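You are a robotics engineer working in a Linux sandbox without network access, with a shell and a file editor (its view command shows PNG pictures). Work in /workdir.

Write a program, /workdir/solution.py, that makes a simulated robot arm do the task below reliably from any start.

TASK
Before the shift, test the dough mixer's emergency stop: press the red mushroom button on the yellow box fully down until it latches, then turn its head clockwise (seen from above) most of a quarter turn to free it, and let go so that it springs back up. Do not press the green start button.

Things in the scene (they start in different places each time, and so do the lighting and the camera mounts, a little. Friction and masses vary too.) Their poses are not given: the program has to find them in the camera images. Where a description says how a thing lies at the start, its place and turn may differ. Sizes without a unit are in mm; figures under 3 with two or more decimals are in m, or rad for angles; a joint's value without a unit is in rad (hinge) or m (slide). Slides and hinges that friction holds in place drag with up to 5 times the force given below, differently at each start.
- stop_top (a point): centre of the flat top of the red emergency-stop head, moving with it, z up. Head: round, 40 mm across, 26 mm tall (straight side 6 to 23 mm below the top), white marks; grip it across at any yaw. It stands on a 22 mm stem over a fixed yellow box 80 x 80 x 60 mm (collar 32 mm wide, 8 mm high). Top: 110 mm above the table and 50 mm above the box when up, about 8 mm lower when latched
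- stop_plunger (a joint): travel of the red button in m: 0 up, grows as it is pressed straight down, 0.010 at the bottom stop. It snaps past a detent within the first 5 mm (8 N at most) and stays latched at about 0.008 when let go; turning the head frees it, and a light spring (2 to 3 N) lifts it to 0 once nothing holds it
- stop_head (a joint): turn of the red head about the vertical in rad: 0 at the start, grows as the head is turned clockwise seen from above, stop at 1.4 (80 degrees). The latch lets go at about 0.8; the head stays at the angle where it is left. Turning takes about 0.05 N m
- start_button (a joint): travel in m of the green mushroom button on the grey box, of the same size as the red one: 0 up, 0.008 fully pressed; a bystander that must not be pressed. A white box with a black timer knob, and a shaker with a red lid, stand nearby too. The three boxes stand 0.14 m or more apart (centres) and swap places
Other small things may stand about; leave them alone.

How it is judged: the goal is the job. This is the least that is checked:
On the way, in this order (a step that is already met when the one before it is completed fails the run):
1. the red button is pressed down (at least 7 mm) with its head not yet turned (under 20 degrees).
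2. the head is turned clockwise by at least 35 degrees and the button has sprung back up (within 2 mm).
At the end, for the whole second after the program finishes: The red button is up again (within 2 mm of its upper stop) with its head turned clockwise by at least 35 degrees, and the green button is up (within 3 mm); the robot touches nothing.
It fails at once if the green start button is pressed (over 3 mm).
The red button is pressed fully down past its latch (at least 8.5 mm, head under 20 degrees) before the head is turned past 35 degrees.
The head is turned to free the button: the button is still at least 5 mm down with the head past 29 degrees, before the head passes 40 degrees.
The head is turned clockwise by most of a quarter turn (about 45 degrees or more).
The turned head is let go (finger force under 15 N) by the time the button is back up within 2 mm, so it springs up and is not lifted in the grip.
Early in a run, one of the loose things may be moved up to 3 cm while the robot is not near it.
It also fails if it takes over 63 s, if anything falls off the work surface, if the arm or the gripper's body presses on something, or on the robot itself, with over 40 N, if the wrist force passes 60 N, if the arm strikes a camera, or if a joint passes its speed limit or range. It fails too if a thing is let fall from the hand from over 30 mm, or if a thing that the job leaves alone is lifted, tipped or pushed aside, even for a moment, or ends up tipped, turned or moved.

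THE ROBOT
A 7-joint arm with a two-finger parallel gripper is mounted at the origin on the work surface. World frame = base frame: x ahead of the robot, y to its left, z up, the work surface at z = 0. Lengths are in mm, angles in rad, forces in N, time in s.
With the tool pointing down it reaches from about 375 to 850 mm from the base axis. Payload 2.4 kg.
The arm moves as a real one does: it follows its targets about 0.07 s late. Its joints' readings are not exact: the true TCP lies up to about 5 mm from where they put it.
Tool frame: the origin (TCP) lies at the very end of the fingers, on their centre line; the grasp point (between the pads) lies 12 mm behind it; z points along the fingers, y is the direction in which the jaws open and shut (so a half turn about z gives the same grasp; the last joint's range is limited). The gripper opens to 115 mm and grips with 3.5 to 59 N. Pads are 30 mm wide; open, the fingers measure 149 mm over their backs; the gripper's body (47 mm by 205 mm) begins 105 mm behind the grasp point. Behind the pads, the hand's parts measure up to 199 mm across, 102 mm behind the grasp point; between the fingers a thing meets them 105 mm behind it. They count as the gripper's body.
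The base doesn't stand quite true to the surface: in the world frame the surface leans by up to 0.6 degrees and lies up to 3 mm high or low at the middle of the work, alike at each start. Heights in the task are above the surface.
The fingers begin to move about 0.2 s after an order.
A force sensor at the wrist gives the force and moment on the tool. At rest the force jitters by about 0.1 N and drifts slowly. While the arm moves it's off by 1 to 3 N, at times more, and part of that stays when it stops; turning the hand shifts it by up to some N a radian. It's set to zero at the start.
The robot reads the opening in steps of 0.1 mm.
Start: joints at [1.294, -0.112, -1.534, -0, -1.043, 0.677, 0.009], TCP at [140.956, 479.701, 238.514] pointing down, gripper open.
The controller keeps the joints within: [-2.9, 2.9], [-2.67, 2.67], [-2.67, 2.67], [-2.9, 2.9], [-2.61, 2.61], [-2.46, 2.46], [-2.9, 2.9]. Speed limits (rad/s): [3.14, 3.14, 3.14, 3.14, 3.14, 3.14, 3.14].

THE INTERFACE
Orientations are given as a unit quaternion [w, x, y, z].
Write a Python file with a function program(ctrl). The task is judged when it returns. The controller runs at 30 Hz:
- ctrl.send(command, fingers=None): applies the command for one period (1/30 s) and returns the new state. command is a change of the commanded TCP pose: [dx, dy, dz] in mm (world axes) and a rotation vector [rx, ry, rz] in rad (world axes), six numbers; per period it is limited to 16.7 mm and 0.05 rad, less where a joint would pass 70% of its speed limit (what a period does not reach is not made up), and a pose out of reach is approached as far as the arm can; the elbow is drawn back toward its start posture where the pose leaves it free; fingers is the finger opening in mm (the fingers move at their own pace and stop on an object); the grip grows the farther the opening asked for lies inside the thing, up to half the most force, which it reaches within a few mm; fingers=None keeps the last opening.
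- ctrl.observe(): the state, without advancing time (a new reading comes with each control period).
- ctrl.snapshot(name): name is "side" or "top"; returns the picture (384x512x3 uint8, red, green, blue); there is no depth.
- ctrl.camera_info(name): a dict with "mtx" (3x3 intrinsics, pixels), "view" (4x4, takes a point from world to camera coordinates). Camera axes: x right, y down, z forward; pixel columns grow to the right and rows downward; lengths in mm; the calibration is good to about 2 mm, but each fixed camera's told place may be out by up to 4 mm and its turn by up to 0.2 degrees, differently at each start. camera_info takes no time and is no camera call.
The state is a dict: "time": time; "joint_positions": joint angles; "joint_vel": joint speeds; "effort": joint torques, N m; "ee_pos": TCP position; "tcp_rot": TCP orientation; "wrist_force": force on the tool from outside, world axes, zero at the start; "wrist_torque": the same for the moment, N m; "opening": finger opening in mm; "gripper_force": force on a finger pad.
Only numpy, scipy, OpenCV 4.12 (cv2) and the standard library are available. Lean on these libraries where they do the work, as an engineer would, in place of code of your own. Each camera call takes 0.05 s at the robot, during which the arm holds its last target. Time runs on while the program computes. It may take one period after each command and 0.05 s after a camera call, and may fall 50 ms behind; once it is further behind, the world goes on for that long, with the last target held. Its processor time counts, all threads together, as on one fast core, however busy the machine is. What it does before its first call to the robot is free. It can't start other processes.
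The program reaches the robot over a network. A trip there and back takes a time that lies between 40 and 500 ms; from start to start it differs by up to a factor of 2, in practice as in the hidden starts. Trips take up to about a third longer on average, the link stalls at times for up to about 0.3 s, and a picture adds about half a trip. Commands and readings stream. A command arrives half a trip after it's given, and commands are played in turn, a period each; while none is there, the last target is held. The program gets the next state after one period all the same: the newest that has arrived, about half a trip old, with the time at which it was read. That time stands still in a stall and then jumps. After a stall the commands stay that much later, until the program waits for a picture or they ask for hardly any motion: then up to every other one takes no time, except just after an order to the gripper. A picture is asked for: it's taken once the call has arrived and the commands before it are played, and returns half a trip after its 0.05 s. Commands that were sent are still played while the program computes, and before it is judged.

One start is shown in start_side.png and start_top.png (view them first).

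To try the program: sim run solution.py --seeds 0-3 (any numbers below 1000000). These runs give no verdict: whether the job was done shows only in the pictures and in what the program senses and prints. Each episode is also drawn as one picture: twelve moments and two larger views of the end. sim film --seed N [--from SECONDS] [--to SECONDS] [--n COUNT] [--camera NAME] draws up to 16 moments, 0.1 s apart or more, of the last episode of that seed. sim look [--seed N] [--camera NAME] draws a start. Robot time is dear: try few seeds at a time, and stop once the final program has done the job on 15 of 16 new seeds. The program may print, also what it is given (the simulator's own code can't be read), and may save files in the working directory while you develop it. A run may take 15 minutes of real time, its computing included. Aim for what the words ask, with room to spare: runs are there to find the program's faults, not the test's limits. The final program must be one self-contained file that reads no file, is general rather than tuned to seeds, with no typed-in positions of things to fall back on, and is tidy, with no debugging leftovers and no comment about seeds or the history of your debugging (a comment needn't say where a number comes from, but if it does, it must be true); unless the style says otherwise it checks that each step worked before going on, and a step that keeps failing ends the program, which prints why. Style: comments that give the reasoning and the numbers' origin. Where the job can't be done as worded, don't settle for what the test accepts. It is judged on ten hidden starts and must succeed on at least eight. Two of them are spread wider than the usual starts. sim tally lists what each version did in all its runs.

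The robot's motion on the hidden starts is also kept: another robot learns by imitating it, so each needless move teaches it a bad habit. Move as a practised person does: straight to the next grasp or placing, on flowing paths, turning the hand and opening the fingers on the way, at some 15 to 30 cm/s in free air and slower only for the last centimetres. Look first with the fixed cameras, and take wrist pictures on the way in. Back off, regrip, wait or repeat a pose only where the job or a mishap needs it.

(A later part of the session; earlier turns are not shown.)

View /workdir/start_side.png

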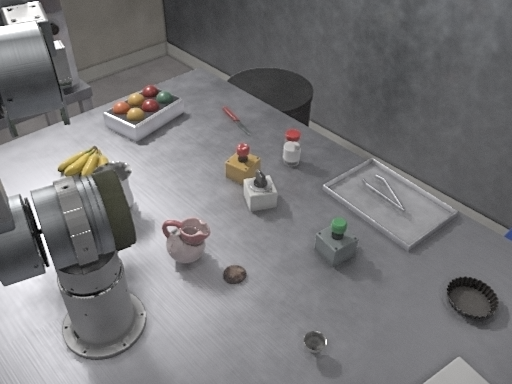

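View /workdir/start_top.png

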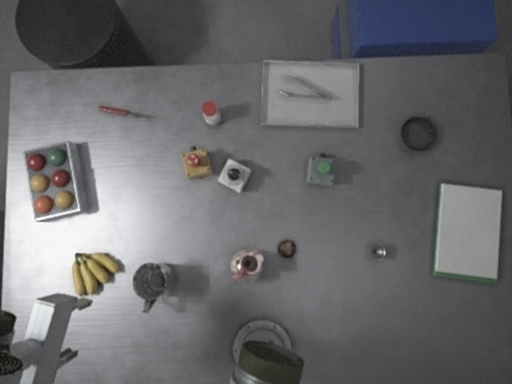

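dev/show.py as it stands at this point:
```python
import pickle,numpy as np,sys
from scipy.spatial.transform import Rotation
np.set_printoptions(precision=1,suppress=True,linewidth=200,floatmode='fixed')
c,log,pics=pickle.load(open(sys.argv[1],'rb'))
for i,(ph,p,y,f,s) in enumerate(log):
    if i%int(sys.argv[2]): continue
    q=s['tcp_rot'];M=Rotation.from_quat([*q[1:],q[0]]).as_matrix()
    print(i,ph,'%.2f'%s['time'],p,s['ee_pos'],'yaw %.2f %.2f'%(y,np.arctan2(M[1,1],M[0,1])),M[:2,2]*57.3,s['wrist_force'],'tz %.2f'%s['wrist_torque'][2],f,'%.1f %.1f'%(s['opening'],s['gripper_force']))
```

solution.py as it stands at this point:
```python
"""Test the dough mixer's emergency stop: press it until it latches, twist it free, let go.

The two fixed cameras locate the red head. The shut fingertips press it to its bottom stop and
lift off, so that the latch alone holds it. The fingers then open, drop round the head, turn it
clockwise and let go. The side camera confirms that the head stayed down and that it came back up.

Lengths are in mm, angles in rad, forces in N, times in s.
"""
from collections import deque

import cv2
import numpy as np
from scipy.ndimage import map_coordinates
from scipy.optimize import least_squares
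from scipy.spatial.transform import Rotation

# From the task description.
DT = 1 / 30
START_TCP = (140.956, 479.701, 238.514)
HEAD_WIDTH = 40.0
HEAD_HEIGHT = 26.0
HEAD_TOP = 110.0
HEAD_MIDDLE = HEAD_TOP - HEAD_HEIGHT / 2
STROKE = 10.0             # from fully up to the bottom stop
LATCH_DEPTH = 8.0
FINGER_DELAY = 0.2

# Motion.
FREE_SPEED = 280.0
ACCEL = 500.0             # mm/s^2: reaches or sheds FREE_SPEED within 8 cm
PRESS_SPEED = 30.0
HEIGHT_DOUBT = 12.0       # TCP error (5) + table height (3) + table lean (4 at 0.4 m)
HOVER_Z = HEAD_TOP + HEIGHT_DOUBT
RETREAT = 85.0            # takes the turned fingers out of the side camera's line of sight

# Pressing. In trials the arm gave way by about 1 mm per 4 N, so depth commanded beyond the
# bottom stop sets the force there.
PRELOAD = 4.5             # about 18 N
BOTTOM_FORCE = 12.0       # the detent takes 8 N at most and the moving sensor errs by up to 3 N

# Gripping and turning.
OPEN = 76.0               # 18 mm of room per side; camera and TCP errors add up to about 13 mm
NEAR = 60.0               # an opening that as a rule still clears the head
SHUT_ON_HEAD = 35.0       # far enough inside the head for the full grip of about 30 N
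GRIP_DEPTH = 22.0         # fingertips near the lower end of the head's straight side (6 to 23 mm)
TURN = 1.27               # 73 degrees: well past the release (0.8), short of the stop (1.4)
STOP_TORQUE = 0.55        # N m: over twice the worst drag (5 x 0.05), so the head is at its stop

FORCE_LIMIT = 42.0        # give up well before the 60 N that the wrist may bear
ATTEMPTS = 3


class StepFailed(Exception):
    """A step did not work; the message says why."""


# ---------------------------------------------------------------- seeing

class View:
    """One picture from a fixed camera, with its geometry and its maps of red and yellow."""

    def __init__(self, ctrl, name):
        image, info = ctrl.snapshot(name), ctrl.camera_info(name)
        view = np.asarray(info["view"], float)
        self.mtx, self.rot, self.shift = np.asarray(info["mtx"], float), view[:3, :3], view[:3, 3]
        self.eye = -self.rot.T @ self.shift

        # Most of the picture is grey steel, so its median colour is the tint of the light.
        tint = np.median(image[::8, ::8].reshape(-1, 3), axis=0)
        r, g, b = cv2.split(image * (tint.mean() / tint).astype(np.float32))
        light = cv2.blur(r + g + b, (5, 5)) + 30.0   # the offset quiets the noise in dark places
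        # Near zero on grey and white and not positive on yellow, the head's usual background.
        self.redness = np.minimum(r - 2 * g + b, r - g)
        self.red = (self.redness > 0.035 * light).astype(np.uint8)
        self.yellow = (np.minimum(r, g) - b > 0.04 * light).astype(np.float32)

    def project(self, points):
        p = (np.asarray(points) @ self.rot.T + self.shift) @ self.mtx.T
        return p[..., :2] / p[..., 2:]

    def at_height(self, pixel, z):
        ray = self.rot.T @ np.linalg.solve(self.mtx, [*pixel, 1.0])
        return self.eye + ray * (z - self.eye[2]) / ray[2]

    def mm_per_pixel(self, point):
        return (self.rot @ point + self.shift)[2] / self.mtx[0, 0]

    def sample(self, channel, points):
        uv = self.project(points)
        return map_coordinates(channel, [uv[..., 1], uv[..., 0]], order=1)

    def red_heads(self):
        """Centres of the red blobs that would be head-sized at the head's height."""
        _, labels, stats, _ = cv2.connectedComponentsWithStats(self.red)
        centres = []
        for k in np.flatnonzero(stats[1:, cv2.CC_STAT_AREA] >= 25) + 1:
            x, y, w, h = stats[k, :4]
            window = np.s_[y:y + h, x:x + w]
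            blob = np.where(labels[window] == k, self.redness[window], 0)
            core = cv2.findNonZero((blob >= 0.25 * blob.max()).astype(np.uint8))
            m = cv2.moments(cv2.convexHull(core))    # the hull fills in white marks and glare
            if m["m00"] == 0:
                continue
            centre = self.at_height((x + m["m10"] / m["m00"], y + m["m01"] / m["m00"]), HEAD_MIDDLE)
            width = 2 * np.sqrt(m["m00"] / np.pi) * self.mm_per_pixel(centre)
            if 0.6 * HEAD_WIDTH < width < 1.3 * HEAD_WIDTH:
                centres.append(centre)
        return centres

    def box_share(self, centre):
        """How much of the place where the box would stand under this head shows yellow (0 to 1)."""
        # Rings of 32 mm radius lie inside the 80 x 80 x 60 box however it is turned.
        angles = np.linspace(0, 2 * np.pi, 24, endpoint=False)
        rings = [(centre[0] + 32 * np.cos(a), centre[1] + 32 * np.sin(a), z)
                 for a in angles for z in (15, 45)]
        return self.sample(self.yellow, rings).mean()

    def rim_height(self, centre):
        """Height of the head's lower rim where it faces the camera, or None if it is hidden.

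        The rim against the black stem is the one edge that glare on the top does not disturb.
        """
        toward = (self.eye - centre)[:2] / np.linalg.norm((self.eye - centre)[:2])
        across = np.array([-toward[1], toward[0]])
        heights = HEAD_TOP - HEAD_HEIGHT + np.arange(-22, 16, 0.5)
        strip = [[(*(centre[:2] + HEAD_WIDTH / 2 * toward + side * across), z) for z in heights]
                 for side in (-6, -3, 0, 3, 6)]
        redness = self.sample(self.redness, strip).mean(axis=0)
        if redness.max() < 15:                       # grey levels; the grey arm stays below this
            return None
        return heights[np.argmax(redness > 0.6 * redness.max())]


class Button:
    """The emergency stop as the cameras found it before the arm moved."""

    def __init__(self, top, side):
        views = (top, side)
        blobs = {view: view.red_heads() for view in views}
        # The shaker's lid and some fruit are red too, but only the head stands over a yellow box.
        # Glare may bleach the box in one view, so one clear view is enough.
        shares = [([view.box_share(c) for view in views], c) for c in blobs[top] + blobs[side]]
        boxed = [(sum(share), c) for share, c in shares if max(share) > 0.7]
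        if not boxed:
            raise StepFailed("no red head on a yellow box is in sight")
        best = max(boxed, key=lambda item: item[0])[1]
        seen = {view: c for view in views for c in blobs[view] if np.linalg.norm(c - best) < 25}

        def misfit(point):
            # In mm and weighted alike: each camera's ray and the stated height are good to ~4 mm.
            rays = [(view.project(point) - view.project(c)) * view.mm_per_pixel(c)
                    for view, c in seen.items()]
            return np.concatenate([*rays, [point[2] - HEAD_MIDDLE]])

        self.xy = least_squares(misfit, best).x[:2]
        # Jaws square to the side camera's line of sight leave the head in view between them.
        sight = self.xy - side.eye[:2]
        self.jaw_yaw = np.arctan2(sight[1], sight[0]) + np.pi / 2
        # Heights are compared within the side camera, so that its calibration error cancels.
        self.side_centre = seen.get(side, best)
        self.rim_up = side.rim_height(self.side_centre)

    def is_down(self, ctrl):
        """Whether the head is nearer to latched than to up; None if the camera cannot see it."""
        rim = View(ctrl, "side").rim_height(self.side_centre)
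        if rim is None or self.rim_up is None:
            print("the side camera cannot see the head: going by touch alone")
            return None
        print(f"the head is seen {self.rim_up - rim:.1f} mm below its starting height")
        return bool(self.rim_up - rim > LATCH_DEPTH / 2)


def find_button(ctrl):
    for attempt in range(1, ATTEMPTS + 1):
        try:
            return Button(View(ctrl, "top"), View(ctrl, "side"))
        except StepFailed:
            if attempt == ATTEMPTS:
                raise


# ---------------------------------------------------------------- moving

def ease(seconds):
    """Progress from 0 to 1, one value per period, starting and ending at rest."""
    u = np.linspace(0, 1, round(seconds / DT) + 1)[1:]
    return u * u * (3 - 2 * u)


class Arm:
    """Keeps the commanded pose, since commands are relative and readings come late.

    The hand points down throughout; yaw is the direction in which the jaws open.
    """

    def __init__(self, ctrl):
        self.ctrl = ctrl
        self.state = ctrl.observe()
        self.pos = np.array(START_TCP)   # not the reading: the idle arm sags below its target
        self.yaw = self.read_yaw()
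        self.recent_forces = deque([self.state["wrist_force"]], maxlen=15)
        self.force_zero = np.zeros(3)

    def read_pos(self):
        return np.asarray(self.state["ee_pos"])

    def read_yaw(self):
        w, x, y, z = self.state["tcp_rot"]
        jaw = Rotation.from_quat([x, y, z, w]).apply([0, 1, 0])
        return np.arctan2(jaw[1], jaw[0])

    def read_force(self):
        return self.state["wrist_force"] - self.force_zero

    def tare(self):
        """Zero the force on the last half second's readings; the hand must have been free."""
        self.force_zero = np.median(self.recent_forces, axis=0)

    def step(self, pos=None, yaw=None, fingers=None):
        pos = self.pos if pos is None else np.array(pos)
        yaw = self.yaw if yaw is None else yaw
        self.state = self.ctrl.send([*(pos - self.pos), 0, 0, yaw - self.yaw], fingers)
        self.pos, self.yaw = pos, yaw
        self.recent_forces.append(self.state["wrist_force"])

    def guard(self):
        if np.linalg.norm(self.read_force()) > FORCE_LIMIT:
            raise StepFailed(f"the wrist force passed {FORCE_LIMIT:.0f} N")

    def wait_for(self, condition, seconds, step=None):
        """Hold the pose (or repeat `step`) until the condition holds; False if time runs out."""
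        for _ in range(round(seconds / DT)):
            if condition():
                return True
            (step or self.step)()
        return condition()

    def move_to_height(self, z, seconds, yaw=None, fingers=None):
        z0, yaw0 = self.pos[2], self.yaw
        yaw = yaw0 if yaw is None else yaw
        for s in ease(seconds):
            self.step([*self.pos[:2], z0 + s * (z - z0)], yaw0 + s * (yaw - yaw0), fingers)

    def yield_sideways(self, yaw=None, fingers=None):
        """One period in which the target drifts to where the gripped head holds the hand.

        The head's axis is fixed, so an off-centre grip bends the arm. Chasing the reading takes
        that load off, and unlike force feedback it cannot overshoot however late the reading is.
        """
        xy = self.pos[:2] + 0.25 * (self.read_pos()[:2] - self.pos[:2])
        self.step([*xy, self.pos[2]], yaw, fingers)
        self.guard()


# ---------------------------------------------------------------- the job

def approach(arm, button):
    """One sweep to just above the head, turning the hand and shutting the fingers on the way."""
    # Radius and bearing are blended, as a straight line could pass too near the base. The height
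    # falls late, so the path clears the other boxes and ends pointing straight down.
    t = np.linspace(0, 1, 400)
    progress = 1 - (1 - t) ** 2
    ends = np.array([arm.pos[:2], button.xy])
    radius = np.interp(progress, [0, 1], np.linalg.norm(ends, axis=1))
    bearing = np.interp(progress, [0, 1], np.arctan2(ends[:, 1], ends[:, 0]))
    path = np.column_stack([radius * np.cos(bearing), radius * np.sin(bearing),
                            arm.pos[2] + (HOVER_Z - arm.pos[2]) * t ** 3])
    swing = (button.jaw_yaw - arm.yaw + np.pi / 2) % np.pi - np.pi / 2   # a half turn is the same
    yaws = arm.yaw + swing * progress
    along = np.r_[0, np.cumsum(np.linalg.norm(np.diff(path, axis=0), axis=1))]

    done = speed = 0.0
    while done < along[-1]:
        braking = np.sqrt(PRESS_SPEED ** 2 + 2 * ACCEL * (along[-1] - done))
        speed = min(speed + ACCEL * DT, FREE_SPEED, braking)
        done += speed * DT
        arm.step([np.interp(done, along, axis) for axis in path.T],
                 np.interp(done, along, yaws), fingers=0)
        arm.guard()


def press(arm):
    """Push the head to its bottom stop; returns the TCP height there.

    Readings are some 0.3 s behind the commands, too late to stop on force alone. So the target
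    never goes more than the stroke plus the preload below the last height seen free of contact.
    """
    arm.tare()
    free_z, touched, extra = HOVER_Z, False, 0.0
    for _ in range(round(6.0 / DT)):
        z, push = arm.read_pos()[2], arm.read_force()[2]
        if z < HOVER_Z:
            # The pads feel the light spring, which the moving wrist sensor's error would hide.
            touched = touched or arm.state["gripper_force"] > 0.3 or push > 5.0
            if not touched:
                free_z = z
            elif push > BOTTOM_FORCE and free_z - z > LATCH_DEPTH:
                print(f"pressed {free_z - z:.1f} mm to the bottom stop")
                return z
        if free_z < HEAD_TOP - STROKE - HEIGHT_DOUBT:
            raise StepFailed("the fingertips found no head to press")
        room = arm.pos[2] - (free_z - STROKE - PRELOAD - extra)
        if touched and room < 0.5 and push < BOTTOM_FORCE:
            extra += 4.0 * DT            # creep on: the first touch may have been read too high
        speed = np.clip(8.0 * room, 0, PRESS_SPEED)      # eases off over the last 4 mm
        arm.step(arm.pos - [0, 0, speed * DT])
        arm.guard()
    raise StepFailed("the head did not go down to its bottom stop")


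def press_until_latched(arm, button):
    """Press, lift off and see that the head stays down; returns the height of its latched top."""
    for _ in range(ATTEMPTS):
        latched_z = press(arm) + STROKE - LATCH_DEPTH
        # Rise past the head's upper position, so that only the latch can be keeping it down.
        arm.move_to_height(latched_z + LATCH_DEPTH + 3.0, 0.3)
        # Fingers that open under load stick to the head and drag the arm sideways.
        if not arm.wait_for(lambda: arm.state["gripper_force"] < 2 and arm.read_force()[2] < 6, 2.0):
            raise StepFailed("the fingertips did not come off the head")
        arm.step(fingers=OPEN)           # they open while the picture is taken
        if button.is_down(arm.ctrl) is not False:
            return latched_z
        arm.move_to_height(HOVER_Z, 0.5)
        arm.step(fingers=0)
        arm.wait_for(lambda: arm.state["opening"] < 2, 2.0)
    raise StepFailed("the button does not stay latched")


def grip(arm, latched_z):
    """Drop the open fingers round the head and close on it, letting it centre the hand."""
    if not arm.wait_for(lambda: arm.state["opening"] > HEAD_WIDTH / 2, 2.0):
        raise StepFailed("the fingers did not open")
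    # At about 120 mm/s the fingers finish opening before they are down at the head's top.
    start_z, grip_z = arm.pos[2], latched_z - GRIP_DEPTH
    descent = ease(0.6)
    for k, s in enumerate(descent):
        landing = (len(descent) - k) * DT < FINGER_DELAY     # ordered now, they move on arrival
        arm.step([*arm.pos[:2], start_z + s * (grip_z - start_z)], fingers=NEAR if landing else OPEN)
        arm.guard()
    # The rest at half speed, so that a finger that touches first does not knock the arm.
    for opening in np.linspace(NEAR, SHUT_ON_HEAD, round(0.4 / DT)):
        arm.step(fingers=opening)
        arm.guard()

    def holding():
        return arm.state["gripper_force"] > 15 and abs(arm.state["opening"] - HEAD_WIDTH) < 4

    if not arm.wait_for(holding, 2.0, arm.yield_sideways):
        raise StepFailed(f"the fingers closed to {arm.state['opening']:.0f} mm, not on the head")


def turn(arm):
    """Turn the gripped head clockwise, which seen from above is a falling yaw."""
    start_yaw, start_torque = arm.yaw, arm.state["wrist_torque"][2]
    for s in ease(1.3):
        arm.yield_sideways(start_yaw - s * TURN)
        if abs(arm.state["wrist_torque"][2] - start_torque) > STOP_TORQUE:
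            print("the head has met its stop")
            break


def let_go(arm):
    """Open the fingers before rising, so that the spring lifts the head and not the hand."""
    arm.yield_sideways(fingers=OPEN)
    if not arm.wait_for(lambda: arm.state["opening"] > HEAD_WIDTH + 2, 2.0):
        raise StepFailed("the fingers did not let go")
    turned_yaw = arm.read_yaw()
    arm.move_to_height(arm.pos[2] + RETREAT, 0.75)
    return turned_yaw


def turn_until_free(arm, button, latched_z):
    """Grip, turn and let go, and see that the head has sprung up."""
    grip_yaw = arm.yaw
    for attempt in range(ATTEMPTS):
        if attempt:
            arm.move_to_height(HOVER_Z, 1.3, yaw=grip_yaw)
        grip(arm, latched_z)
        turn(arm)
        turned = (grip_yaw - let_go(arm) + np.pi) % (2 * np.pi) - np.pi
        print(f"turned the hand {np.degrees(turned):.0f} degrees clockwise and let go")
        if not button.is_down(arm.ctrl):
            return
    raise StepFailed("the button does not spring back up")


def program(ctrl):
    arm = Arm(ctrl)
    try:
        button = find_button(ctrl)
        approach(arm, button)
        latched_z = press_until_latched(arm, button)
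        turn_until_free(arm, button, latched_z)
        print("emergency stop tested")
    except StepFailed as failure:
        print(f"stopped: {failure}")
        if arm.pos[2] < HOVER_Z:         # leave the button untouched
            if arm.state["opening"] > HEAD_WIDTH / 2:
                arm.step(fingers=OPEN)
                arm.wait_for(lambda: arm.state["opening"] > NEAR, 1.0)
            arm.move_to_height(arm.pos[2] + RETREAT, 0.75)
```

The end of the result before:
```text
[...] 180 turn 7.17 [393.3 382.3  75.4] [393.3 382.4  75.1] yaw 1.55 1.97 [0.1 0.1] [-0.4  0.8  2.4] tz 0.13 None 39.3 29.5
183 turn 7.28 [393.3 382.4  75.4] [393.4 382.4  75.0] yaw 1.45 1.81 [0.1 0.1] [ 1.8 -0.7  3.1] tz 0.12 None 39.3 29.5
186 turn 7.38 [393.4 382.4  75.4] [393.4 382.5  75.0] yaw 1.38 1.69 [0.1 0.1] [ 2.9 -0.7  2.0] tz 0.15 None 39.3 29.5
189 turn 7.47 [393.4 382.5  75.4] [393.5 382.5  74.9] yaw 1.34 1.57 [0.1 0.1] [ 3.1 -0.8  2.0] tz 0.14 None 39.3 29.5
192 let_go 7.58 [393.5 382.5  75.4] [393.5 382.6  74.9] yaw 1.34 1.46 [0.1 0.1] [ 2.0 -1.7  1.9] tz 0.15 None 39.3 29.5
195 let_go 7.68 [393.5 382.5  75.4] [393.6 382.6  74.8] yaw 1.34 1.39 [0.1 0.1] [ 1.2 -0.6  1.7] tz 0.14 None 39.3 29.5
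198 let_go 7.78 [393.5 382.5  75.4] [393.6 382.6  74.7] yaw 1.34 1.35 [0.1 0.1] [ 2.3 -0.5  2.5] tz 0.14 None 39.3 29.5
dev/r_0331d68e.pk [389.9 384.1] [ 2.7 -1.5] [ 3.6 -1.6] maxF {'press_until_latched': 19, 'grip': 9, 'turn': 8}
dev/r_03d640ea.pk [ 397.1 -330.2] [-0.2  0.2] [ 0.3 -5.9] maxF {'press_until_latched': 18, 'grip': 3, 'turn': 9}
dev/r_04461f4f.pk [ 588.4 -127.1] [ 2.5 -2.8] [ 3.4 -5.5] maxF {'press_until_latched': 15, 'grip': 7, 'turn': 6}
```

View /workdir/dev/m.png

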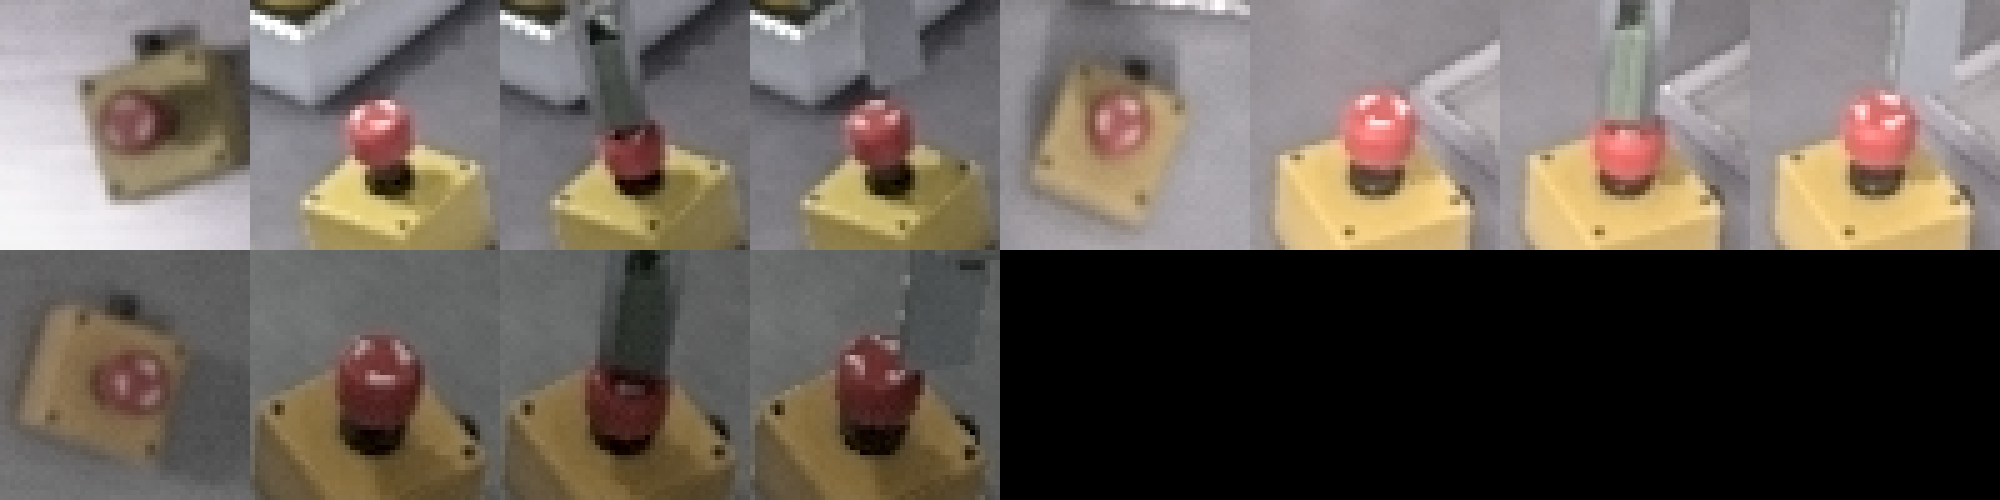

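```bash
cd /workdir; sed -i 's/Readings are some 0.3 s behind the commands/Readings are 0.3 to 0.4 s behind the commands/' solution.py
cat solution.py > dev/f1.py; cat >> dev/f1.py <<'E'
_fb=find_button
def find_button(ctrl):
    b=_fb(ctrl); b.xy=b.xy+np.array([-6.4,6.4]) if b.xy[1]<0 else b.xy+np.array([6.4,6.4]); return b
E
cat solution.py > dev/f2.py; cat >> dev/f2.py <<'E'
_d=Button.is_down; _n=[0]
def _f(self,ctrl):
    r=_d(self,ctrl); _n[0]+=1
    return {1:False,3:True}.get(_n[0],r)
Button.is_down=_f
E
sim run dev/f1.py --seeds 4,5; sim run dev/f2.py --seeds 3
```

```text
seed 4: ran (11.73 s)
  peaks (forces smoothed over 0.04 s; joint_speed as a share of its limit): {'wrist_N': 15.18, 'joint_speed': 0.46}
  printed:
    pressed 11.0 mm to the bottom stop
    the head is seen 8.0 mm below its starting height
    turned the hand 73 degrees clockwise and let go
    the head is seen 0.0 mm below its starting height
    emergency stop tested
seed 5: ran (10.58 s)
  peaks (forces smoothed over 0.04 s; joint_speed as a share of its limit): {'wrist_N': 17.79, 'joint_speed': 0.46}
  printed:
    pressed 10.8 mm to the bottom stop
    the head is seen 9.5 mm below its starting height
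    turned the hand 73 degrees clockwise and let go
    the head is seen -0.5 mm below its starting height
    emergency stop tested
seed 4 drawn, picture: /workdir/pics/film_15_4.png
seed 5 drawn, picture: /workdir/pics/film_15_5.png
2 run
seed 3: ran (9.95 s)
  peaks (forces smoothed over 0.04 s; joint_speed as a share of its limit): {'wrist_N': 54.35, 'joint_speed': 0.19}
  printed:
    pressed 11.1 mm to the bottom stop
    the head is seen 8.0 mm below its starting height
    stopped: the wrist force passed 42 N
seed 3 drawn, picture: /workdir/pics/film_16_3.png
1 run
```

```bash
cd /workdir; python3 - <<'E'
s=open('solution.py').read()
def rep(a,b):
    global s
    assert a in s,a
    s=s.replace(a,b)
rep("def press(arm):","def press(arm, known_top):")
rep('''the last height seen free of contact.
''','''the last height seen free of contact.
    On a repeat the head may be down already, so the stroke counts from `known_top` at the lowest.
''')
rep("                free_z = z\n","                free_z = max(z, known_top)\n")
rep('''    for _ in range(ATTEMPTS):
        latched_z = press(arm) + STROKE - LATCH_DEPTH
''','''    top_z = -np.inf                      # not known until the first press
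    for _ in range(ATTEMPTS):
        top_z = press(arm, top_z) + STROKE
''')
rep("latched_z + LATCH_DEPTH + 3.0","top_z + 3.0")
rep("            return latched_z\n","            return top_z - LATCH_DEPTH\n")
open('solution.py','w').write(s)
for f in ('f1','f2'):
    t=open(f'dev/{f}.py').read(); i=t.index('_fb=' if f=='f1' else '_d=Button')
    open(f'dev/{f}.py','w').write(s+t[i:]+open('dev/wrap.txt').read())
E
rm dev/r_*; sim run dev/f2.py --seeds 3;  sim run dev/f1.py --seeds 4; python3 dev/show.py dev/r_0446*.pk 3 | grep -E 'grip|turn'
```

```text
seed 3: ran (18.58 s)
  peaks (forces smoothed over 0.04 s; joint_speed as a share of its limit): {'wrist_N': 21.01, 'joint_speed': 0.46}
  printed:
    pressed 11.1 mm to the bottom stop
    the head is seen 8.0 mm below its starting height
    pressed 10.0 mm to the bottom stop
    the head is seen 8.0 mm below its starting height
    turned the hand 73 degrees clockwise and let go
    the head is seen 0.5 mm below its starting height
    the head has met its stop
    turned the hand 27 degrees clockwise and let go
    the head is seen 0.0 mm below its starting height
    emergency stop tested
    /workdir/dev/r_03b298e3.pk
seed 3 drawn, picture: /workdir/pics/film_17_3.png
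1 run
seed 4: ran (11.73 s)
  peaks (forces smoothed over 0.04 s; joint_speed as a share of its limit): {'wrist_N': 15.18, 'joint_speed': 0.46}
  printed:
    pressed 11.0 mm to the bottom stop
    the head is seen 8.0 mm below its starting height
    turned the hand 73 degrees clockwise and let go
    the head is seen 0.0 mm below its starting height
    emergency stop tested
    /workdir/dev/r_04461f4f.pk
seed 4 drawn, picture: /workdir/pics/film_18_4.png
1 run
150 grip 5.94 [ 582.0 -120.7  112.8] [ 581.6 -120.8  111.2] yaw 2.22 2.22 [-0.1  0.0] [-0.4  1.0 -0.7] tz 0.01 None 2.4 0.0
153 grip 6.04 [ 582.0 -120.7  112.8] [ 582.0 -120.9  112.1] yaw 2.22 2.22 [-0.0 -0.0] [-0.1  1.0 -0.8] tz 0.00 None 12.9 0.0
156 grip 6.14 [ 582.0 -120.7  112.5] [ 582.0 -120.9  112.4] yaw 2.22 2.22 [-0.0 -0.0] [-0.2  1.0 -1.0] tz 0.00 76.0 25.0 0.0
159 grip 6.24 [ 582.0 -120.7  108.7] [ 582.0 -120.9  112.6] yaw 2.22 2.22 [-0.0 -0.0] [-0.3  1.0 -0.8] tz 0.01 76.0 37.4 0.0
162 grip 6.34 [ 582.0 -120.7  101.8] [ 582.0 -120.9  112.7] yaw 2.22 2.22 [-0.0 -0.0] [-0.3  0.9 -0.6] tz 0.01 76.0 49.8 0.0
165 grip 6.44 [ 582.0 -120.7   93.6] [ 582.0 -120.9  112.7] yaw 2.22 2.22 [-0.0 -0.0] [-0.3  0.9 -0.6] tz 0.01 76.0 62.3 0.0
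168 grip 6.54 [ 582.0 -120.7   86.1] [ 583.1 -121.2  111.9] yaw 2.22 2.22 [ 0.2 -0.1] [0.2 1.4 0.6] tz -0.00 76.0 73.3 0.0
171 grip 6.64 [ 582.0 -120.7   81.0] [ 584.2 -121.3  103.7] yaw 2.22 2.22 [ 0.4 -0.1] [0.4 0.7 0.4] tz 0.01 60.0 75.6 0.0
174 grip 6.74 [ 582.0 -120.7   79.8] [ 581.4 -120.8   91.8] yaw 2.22 2.22 [-0.0 -0.0] [-1.3  2.0 -1.1] tz 0.01 60.0 76.0 0.0
177 grip 6.84 [ 582.0 -120.7   79.8] [ 581.0 -120.7   83.4] yaw 2.22 2.22 [-0.1  0.0] [ 0.1  1.4 -1.3] tz -0.00 53.18181818181818 76.0 0.0
180 grip 6.94 [ 582.0 -120.7   79.8] [ 581.0 -120.7   79.6] yaw 2.22 2.22 [-0.1  0.0] [ 0.1  1.4 -0.5] tz 0.00 46.36363636363636 75.9 0.0
183 grip 7.04 [ 582.0 -120.7   79.8] [ 581.7 -120.9   79.9] yaw 2.22 2.22 [-0.0 -0.0] [-0.2  0.9 -0.2] tz 0.01 39.54545454545455 67.5 0.0
186 grip 7.14 [ 582.3 -121.1   79.8] [ 583.5 -122.6   80.0] yaw 2.22 2.22 [ 0.2 -0.1] [ 1.2 -3.3 -0.8] tz -0.05 None 60.8 2.2
189 grip 7.24 [ 583.4 -122.2   79.8] [ 585.1 -124.1   80.2] yaw 2.22 2.22 [ 0.4 -0.3] [ 2.5 -7.5 -2.7] tz -0.09 None 55.1 4.1
192 grip 7.34 [ 584.8 -123.8   79.8] [ 587.0 -126.2   80.7] yaw 2.22 2.22 [ 0.7 -0.5] [  4.5 -10.5  -1.9] tz -0.13 None 48.4 5.9
195 grip 7.44 [ 586.5 -125.7   79.8] [ 588.9 -128.6   81.1] yaw 2.22 2.22 [ 1.0 -0.7] [  4.8 -12.5   0.6] tz -0.12 None 41.6 7.0
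198 turn 7.54 [ 588.1 -127.8   79.8] [ 589.6 -129.7   80.2] yaw 2.22 2.22 [ 0.9 -0.6] [  4.9 -10.7   0.9] tz -0.14 None 39.2 29.5
201 turn 7.64 [ 589.1 -129.0   79.8] [ 589.9 -130.1   79.8] yaw 2.19 2.22 [ 0.8 -0.5] [ 2.6 -6.5  2.3] tz -0.14 None 39.2 29.5
204 turn 7.74 [ 589.6 -129.8   79.8] [ 590.0 -130.6   79.1] yaw 2.12 2.22 [ 0.5 -0.4] [ 2.2 -3.9  2.1] tz -0.14 None 39.2 29.5
207 turn 7.84 [ 589.8 -130.4   79.8] [ 590.0 -131.0   78.6] yaw 2.02 2.21 [ 0.3 -0.3] [ 2.0 -1.7  2.0] tz 0.10 None 39.2 29.5
210 turn 7.94 [ 590.0 -130.8   79.8] [ 590.2 -131.2   78.7] yaw 1.89 2.16 [ 0.2 -0.2] [1.0 0.8 2.1] tz 0.09 None 39.2 29.5
213 turn 8.04 [ 590.1 -131.0   79.8] [ 590.3 -131.3   78.6] yaw 1.76 2.07 [ 0.2 -0.2] [ 1.0 -0.0  2.5] tz 0.11 None 39.2 29.5
216 turn 8.14 [ 590.3 -131.2   79.8] [ 590.4 -131.5   78.5] yaw 1.61 1.96 [ 0.2 -0.2] [ 0.6 -0.7  2.8] tz 0.10 None 39.2 29.5
219 turn 8.24 [ 590.4 -131.4   79.8] [ 590.5 -131.6   78.5] yaw 1.47 1.83 [ 0.2 -0.2] [1.3 0.7 2.7] tz 0.09 None 39.2 29.5
222 turn 8.34 [ 590.5 -131.6   79.8] [ 590.6 -131.8   78.5] yaw 1.33 1.69 [ 0.2 -0.2] [0.4 2.3 2.3] tz 0.12 None 39.2 29.5
225 turn 8.44 [ 590.5 -131.7   79.8] [ 590.6 -131.9   78.5] yaw 1.20 1.55 [ 0.2 -0.2] [-0.4  1.7  2.0] tz 0.12 None 39.2 29.5
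228 turn 8.54 [ 590.6 -131.9   79.8] [ 590.7 -132.1   78.5] yaw 1.09 1.41 [ 0.1 -0.2] [-1.3  1.9  1.6] tz 0.11 None 39.2 29.5
231 turn 8.64 [ 590.6 -132.0   79.8] [ 590.7 -132.2   78.4] yaw 1.01 1.27 [ 0.1 -0.1] [1.5 1.3 1.2] tz 0.11 None 39.2 29.5
234 turn 8.74 [ 590.7 -132.1   79.8] [ 590.7 -132.3   78.4] yaw 0.96 1.15 [ 0.1 -0.1] [1.2 2.3 1.7] tz 0.11 None 39.2 29.5
```

```bash
cd /workdir; sed -i 's/^STOP_TORQUE = .*/STOP_TORQUE = 0.7         # N m: well over the worst drag (0.25) plus an off-centre grip (0.15)/' solution.py; sim run solution.py --seeds 100-107 | grep -v drawn
```

```text
seed 100: ran (11.07 s)
  peaks (forces smoothed over 0.04 s; joint_speed as a share of its limit): {'wrist_N': 15.87, 'joint_speed': 0.47}
  printed:
    pressed 11.0 mm to the bottom stop
    the head is seen 7.5 mm below its starting height
    turned the hand 73 degrees clockwise and let go
    the head is seen -1.5 mm below its starting height
    emergency stop tested
seed 101: ran (11.57 s)
  peaks (forces smoothed over 0.04 s; joint_speed as a share of its limit): {'wrist_N': 15.66, 'joint_speed': 0.46}
  printed:
    pressed 10.7 mm to the bottom stop
    the head is seen 8.5 mm below its starting height
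    turned the hand 73 degrees clockwise and let go
    the head is seen -0.5 mm below its starting height
    emergency stop tested
seed 102: ran (11.42 s)
  peaks (forces smoothed over 0.04 s; joint_speed as a share of its limit): {'wrist_N': 18.36, 'joint_speed': 0.46}
  printed:
    pressed 10.7 mm to the bottom stop
    the head is seen 7.0 mm below its starting height
    turned the hand 73 degrees clockwise and let go
    the head is seen 0.0 mm below its starting height
    emergency stop tested
seed 103: ran (10.51 s)
  peaks (forces smoothed over 0.04 s; joint_speed as a share of its limit): {'wrist_N': 16.47, 'joint_speed': 0.46}
  printed:
    pressed 11.1 mm to the bottom stop
    the head is seen 8.0 mm below its starting height
    turned the hand 73 degrees clockwise and let go
    the head is seen 0.0 mm below its starting height
    emergency stop tested
seed 104: ran (11.61 s)
  peaks (forces smoothed over 0.04 s; joint_speed as a share of its limit): {'wrist_N': 15.39, 'joint_speed': 0.46}
  printed:
    pressed 10.7 mm to the bottom stop
    the head is seen 8.0 mm below its starting height
    turned the hand 73 degrees clockwise and let go
    the head is seen 0.0 mm below its starting height
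    emergency stop tested
seed 105: ran (12.55 s)
  peaks (forces smoothed over 0.04 s; joint_speed as a share of its limit): {'wrist_N': 16.76, 'joint_speed': 0.46}
  printed:
    pressed 11.3 mm to the bottom stop
    the head is seen 7.0 mm below its starting height
    turned the hand 73 degrees clockwise and let go
    the head is seen 0.0 mm below its starting height
    emergency stop tested
seed 106: ran (11.24 s)
  peaks (forces smoothed over 0.04 s; joint_speed as a share of its limit): {'wrist_N': 19.34, 'joint_speed': 0.46}
  printed:
    pressed 11.1 mm to the bottom stop
    the head is seen 10.5 mm below its starting height
    turned the hand 73 degrees clockwise and let go
    the head is seen 0.0 mm below its starting height
    emergency stop tested
seed 107: ran (11.2 s)
  peaks (forces smoothed over 0.04 s; joint_speed as a share of its limit): {'wrist_N': 16.81, 'joint_speed': 0.46}
  printed:
    pressed 11.3 mm to the bottom stop
    the head is seen 8.0 mm below its starting height
    turned the hand 73 degrees clockwise and let go
    the head is seen 0.0 mm below its starting height
    emergency stop tested
8 run
```

```bash
cd /workdir; sim run solution.py --seeds 108-115; sim tally
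```

```text
seed 108: ran (10.77 s)
  peaks (forces smoothed over 0.04 s; joint_speed as a share of its limit): {'wrist_N': 18.93, 'joint_speed': 0.47}
  printed:
    pressed 10.5 mm to the bottom stop
    the head is seen 8.5 mm below its starting height
    turned the hand 73 degrees clockwise and let go
    the head is seen -0.5 mm below its starting height
    emergency stop tested
seed 109: ran (10.88 s)
  peaks (forces smoothed over 0.04 s; joint_speed as a share of its limit): {'wrist_N': 13.98, 'joint_speed': 0.47}
  printed:
    pressed 11.1 mm to the bottom stop
    the head is seen 8.5 mm below its starting height
    turned the hand 73 degrees clockwise and let go
    the head is seen 0.0 mm below its starting height
    emergency stop tested
seed 110: ran (10.29 s)
  peaks (forces smoothed over 0.04 s; joint_speed as a share of its limit): {'wrist_N': 15.41, 'joint_speed': 0.47}
  printed:
    pressed 10.7 mm to the bottom stop
    the head is seen 9.0 mm below its starting height
    turned the hand 73 degrees clockwise and let go
    the head is seen 0.0 mm below its starting height
    emergency stop tested
seed 111: ran (10.92 s)
  peaks (forces smoothed over 0.04 s; joint_speed as a share of its limit): {'wrist_N': 16.84, 'joint_speed': 0.47}
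  printed:
    pressed 10.8 mm to the bottom stop
    the head is seen 9.0 mm below its starting height
    turned the hand 73 degrees clockwise and let go
    the head is seen 0.0 mm below its starting height
    emergency stop tested
seed 112: ran (11.52 s)
  peaks (forces smoothed over 0.04 s; joint_speed as a share of its limit): {'wrist_N': 16.53, 'joint_speed': 0.46}
  printed:
    pressed 11.2 mm to the bottom stop
    the head is seen 7.5 mm below its starting height
    turned the hand 73 degrees clockwise and let go
    the head is seen 0.0 mm below its starting height
    emergency stop tested
seed 113: ran (11.43 s)
  peaks (forces smoothed over 0.04 s; joint_speed as a share of its limit): {'wrist_N': 16.17, 'joint_speed': 0.46}
  printed:
    pressed 10.6 mm to the bottom stop
    the head is seen 7.5 mm below its starting height
    turned the hand 73 degrees clockwise and let go
    the head is seen 0.0 mm below its starting height
    emergency stop tested
seed 114: ran (11.16 s)
  peaks (forces smoothed over 0.04 s; joint_speed as a share of its limit): {'wrist_N': 16.74, 'joint_speed': 0.46}
  printed:
    pressed 10.3 mm to the bottom stop
    the head is seen 9.0 mm below its starting height
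    turned the hand 73 degrees clockwise and let go
    the head is seen 0.0 mm below its starting height
    emergency stop tested
seed 115: ran (11.37 s)
  peaks (forces smoothed over 0.04 s; joint_speed as a share of its limit): {'wrist_N': 16.67, 'joint_speed': 0.46}
  printed:
    pressed 10.7 mm to the bottom stop
    the head is seen 6.5 mm below its starting height
    turned the hand 73 degrees clockwise and let go
    the head is seen 0.0 mm below its starting height
    emergency stop tested
seed 108 drawn, picture: /workdir/pics/film_34_108.png
seed 109 drawn, picture: /workdir/pics/film_34_109.png
seed 110 drawn, picture: /workdir/pics/film_34_110.png
seed 111 drawn, picture: /workdir/pics/film_34_111.png
seed 112 drawn, picture: /workdir/pics/film_34_112.png
seed 113 drawn, picture: /workdir/pics/film_34_113.png
seed 114 drawn, picture: /workdir/pics/film_34_114.png
seed 115 drawn, picture: /workdir/pics/film_34_115.png
8 run
version 1, dev/probe.py: 6 runs, on seeds 0-5; peak wrist force 1 N, highest fall 0 mm, largest shift of a thing to be left alone 0 mm
version 2, dev/e1.py: 1 runs, on seeds 0; peak wrist force 22 N, highest fall 0 mm, largest shift of a thing to be left alone 0 mm
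version 3, dev/logged.py: 3 runs, on seeds 1-3; peak wrist force 40 N, highest fall 0 mm, largest shift of a thing to be left alone 0 mm
version 4, dev/logged.py: 3 runs, on seeds 2,4-5; peak wrist force 18 N, highest fall 0 mm, largest shift of a thing to be left alone 0 mm
version 5, dev/f1.py: 2 runs, on seeds 4-5; peak wrist force 18 N, highest fall 0 mm, largest shift of a thing to be left alone 0 mm
version 6, dev/f2.py: 1 runs, on seeds 3; peak wrist force 54 N, highest fall 0 mm, largest shift of a thing to be left alone 0 mm
version 7, dev/f2.py: 1 runs, on seeds 3; peak wrist force 21 N, highest fall 0 mm, largest shift of a thing to be left alone 0 mm
version 8, dev/f1.py: 1 runs, on seeds 4; peak wrist force 15 N, highest fall 0 mm, largest shift of a thing to be left alone 0 mm
version 9, solution.py as it stands: 16 runs, on seeds 100-115; peak wrist force 19 N, highest fall 0 mm, largest shift of a thing to be left alone 0 mm
```

View /workdir/pics/film_34_115.png

```bash
cd /workdir; sed -n '215,400p' solution.py
```

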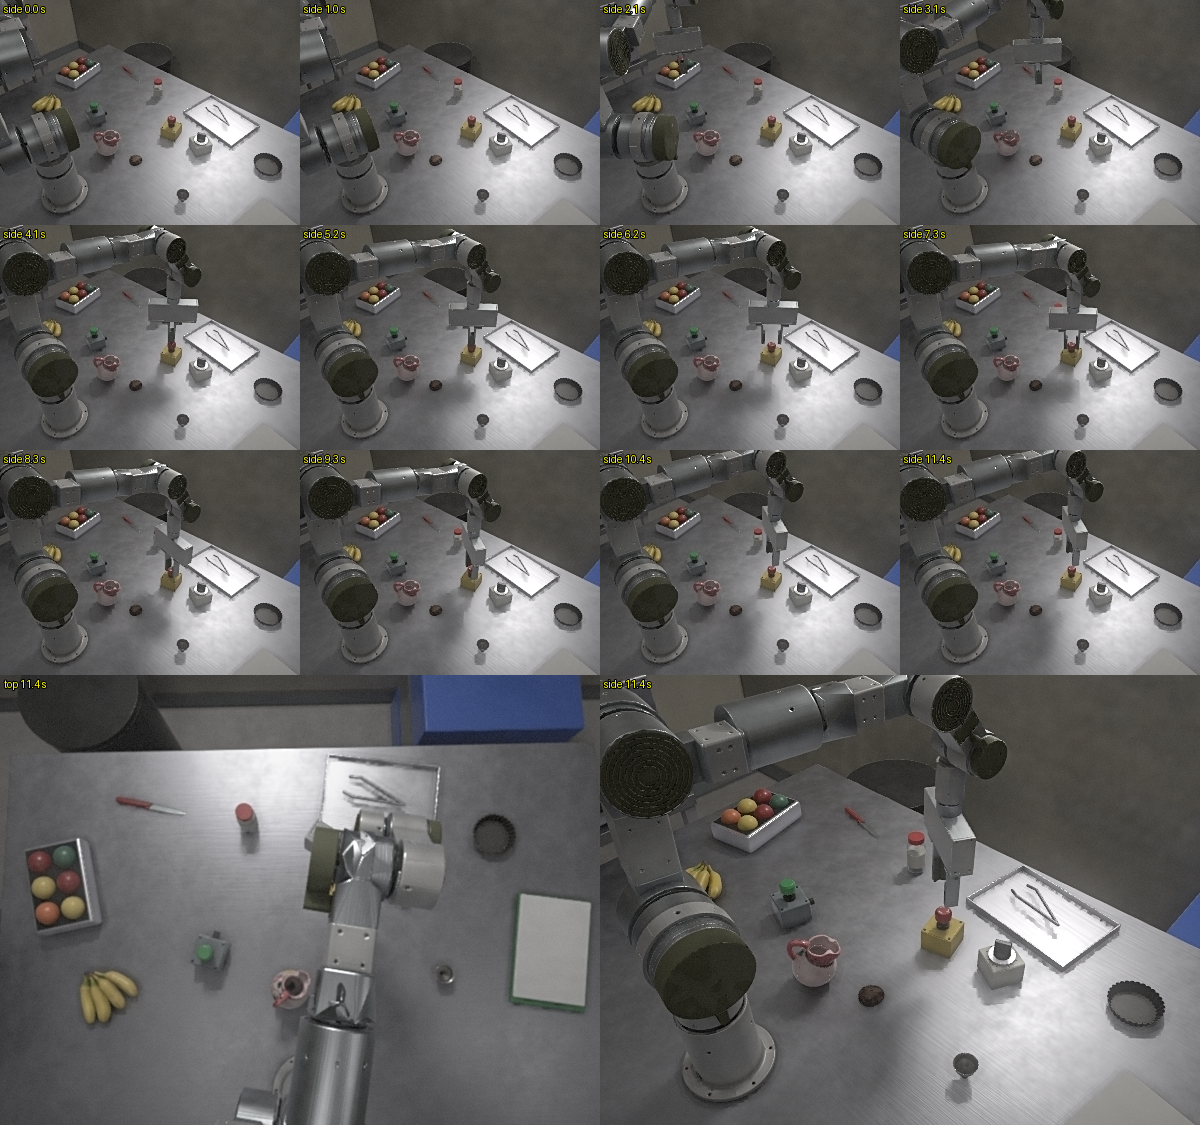

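```text
    def tare(self):
        """Zero the force on the last half second's readings; the hand must have been free."""
        self.force_zero = np.median(self.recent_forces, axis=0)

    def step(self, pos=None, yaw=None, fingers=None):
        pos = self.pos if pos is None else np.array(pos)
        yaw = self.yaw if yaw is None else yaw
        self.state = self.ctrl.send([*(pos - self.pos), 0, 0, yaw - self.yaw], fingers)
        self.pos, self.yaw = pos, yaw
        self.recent_forces.append(self.state["wrist_force"])

    def guard(self):
        if np.linalg.norm(self.read_force()) > FORCE_LIMIT:
            raise StepFailed(f"the wrist force passed {FORCE_LIMIT:.0f} N")

    def wait_for(self, condition, seconds, step=None):
        """Hold the pose (or repeat `step`) until the condition holds; False if time runs out."""
        for _ in range(round(seconds / DT)):
            if condition():
                return True
            (step or self.step)()
        return condition()

    def move_to_height(self, z, seconds, yaw=None, fingers=None):
        z0, yaw0 = self.pos[2], self.yaw
        yaw = yaw0 if yaw is None else yaw
        for s in ease(seconds):
            self.step([*self.pos[:2], z0 + s * (z - z0)], yaw0 + s * (yaw - yaw0), fingers)

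    def yield_sideways(self, yaw=None, fingers=None):
        """One period in which the target drifts to where the gripped head holds the hand.

        The head's axis is fixed, so an off-centre grip bends the arm. Chasing the reading takes
        that load off, and unlike force feedback it cannot overshoot however late the reading is.
        """
        xy = self.pos[:2] + 0.25 * (self.read_pos()[:2] - self.pos[:2])
        self.step([*xy, self.pos[2]], yaw, fingers)
        self.guard()


# ---------------------------------------------------------------- the job

def approach(arm, button):
    """One sweep to just above the head, turning the hand and shutting the fingers on the way."""
    # Radius and bearing are blended, as a straight line could pass too near the base. The height
    # falls late, so the path clears the other boxes and ends pointing straight down.
    t = np.linspace(0, 1, 400)
    progress = 1 - (1 - t) ** 2
    ends = np.array([arm.pos[:2], button.xy])
    radius = np.interp(progress, [0, 1], np.linalg.norm(ends, axis=1))
    bearing = np.interp(progress, [0, 1], np.arctan2(ends[:, 1], ends[:, 0]))
    path = np.column_stack([radius * np.cos(bearing), radius * np.sin(bearing),
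                            arm.pos[2] + (HOVER_Z - arm.pos[2]) * t ** 3])
    swing = (button.jaw_yaw - arm.yaw + np.pi / 2) % np.pi - np.pi / 2   # a half turn is the same
    yaws = arm.yaw + swing * progress
    along = np.r_[0, np.cumsum(np.linalg.norm(np.diff(path, axis=0), axis=1))]

    done = speed = 0.0
    while done < along[-1]:
        braking = np.sqrt(PRESS_SPEED ** 2 + 2 * ACCEL * (along[-1] - done))
        speed = min(speed + ACCEL * DT, FREE_SPEED, braking)
        done += speed * DT
        arm.step([np.interp(done, along, axis) for axis in path.T],
                 np.interp(done, along, yaws), fingers=0)
        arm.guard()


def press(arm, known_top):
    """Push the head to its bottom stop; returns the TCP height there.

    Readings are 0.3 to 0.4 s behind the commands, too late to stop on force alone. So the target
    never goes more than the stroke plus the preload below the last height seen free of contact.
    On a repeat the head may be down already, so the stroke counts from `known_top` at the lowest.
    """
    arm.tare()
    free_z, touched, extra = HOVER_Z, False, 0.0
    for _ in range(round(6.0 / DT)):
        z, push = arm.read_pos()[2], arm.read_force()[2]
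        if z < HOVER_Z:
            # The pads feel the light spring, which the moving wrist sensor's error would hide.
            touched = touched or arm.state["gripper_force"] > 0.3 or push > 5.0
            if not touched:
                free_z = max(z, known_top)
            elif push > BOTTOM_FORCE and free_z - z > LATCH_DEPTH:
                print(f"pressed {free_z - z:.1f} mm to the bottom stop")
                return z
        if free_z < HEAD_TOP - STROKE - HEIGHT_DOUBT:
            raise StepFailed("the fingertips found no head to press")
        room = arm.pos[2] - (free_z - STROKE - PRELOAD - extra)
        if touched and room < 0.5 and push < BOTTOM_FORCE:
            extra += 4.0 * DT            # creep on: the first touch may have been read too high
        speed = np.clip(8.0 * room, 0, PRESS_SPEED)      # eases off over the last 4 mm
        arm.step(arm.pos - [0, 0, speed * DT])
        arm.guard()
    raise StepFailed("the head did not go down to its bottom stop")


def press_until_latched(arm, button):
    """Press, lift off and see that the head stays down; returns the height of its latched top."""
    top_z = -np.inf                      # not known until the first press
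    for _ in range(ATTEMPTS):
        top_z = press(arm, top_z) + STROKE
        # Rise past the head's upper position, so that only the latch can be keeping it down.
        arm.move_to_height(top_z + 3.0, 0.3)
        # Fingers that open under load stick to the head and drag the arm sideways.
        if not arm.wait_for(lambda: arm.state["gripper_force"] < 2 and arm.read_force()[2] < 6, 2.0):
            raise StepFailed("the fingertips did not come off the head")
        arm.step(fingers=OPEN)           # they open while the picture is taken
        if button.is_down(arm.ctrl) is not False:
            return top_z - LATCH_DEPTH
        arm.move_to_height(HOVER_Z, 0.5)
        arm.step(fingers=0)
        arm.wait_for(lambda: arm.state["opening"] < 2, 2.0)
    raise StepFailed("the button does not stay latched")


def grip(arm, latched_z):
    """Drop the open fingers round the head and close on it, letting it centre the hand."""
    if not arm.wait_for(lambda: arm.state["opening"] > HEAD_WIDTH / 2, 2.0):
        raise StepFailed("the fingers did not open")
    # At about 120 mm/s the fingers finish opening before they are down at the head's top.
    start_z, grip_z = arm.pos[2], latched_z - GRIP_DEPTH
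    descent = ease(0.6)
    for k, s in enumerate(descent):
        landing = (len(descent) - k) * DT < FINGER_DELAY     # ordered now, they move on arrival
        arm.step([*arm.pos[:2], start_z + s * (grip_z - start_z)], fingers=NEAR if landing else OPEN)
        arm.guard()
    # The rest at half speed, so that a finger that touches first does not knock the arm.
    for opening in np.linspace(NEAR, SHUT_ON_HEAD, round(0.4 / DT)):
        arm.step(fingers=opening)
        arm.guard()

    def holding():
        return arm.state["gripper_force"] > 15 and abs(arm.state["opening"] - HEAD_WIDTH) < 4

    if not arm.wait_for(holding, 2.0, arm.yield_sideways):
        raise StepFailed(f"the fingers closed to {arm.state['opening']:.0f} mm, not on the head")


def turn(arm):
    """Turn the gripped head clockwise, which seen from above is a falling yaw."""
    start_yaw, start_torque = arm.yaw, arm.state["wrist_torque"][2]
    for s in ease(1.3):
        arm.yield_sideways(start_yaw - s * TURN)
        if abs(arm.state["wrist_torque"][2] - start_torque) > STOP_TORQUE:
            print("the head has met its stop")
            break


def let_go(arm):
    """Open the fingers before rising, so that the spring lifts the head and not the hand."""
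    arm.yield_sideways(fingers=OPEN)
    if not arm.wait_for(lambda: arm.state["opening"] > HEAD_WIDTH + 2, 2.0):
        raise StepFailed("the fingers did not let go")
    turned_yaw = arm.read_yaw()
    arm.move_to_height(arm.pos[2] + RETREAT, 0.75)
    return turned_yaw


def turn_until_free(arm, button, latched_z):
    """Grip, turn and let go, and see that the head has sprung up."""
    grip_yaw = arm.yaw
    for attempt in range(ATTEMPTS):
        if attempt:
            arm.move_to_height(HOVER_Z, 1.3, yaw=grip_yaw)
        grip(arm, latched_z)
        turn(arm)
        turned = (grip_yaw - let_go(arm) + np.pi) % (2 * np.pi) - np.pi
        print(f"turned the hand {np.degrees(turned):.0f} degrees clockwise and let go")
        if not button.is_down(arm.ctrl):
            return
    raise StepFailed("the button does not spring back up")


def program(ctrl):
    arm = Arm(ctrl)
    try:
        button = find_button(ctrl)
        approach(arm, button)
        latched_z = press_until_latched(arm, button)
        turn_until_free(arm, button, latched_z)
        print("emergency stop tested")
    except StepFailed as failure:
        print(f"stopped: {failure}")
        if arm.pos[2] < HOVER_Z:         # leave the button untouched
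            if arm.state["opening"] > HEAD_WIDTH / 2:
```

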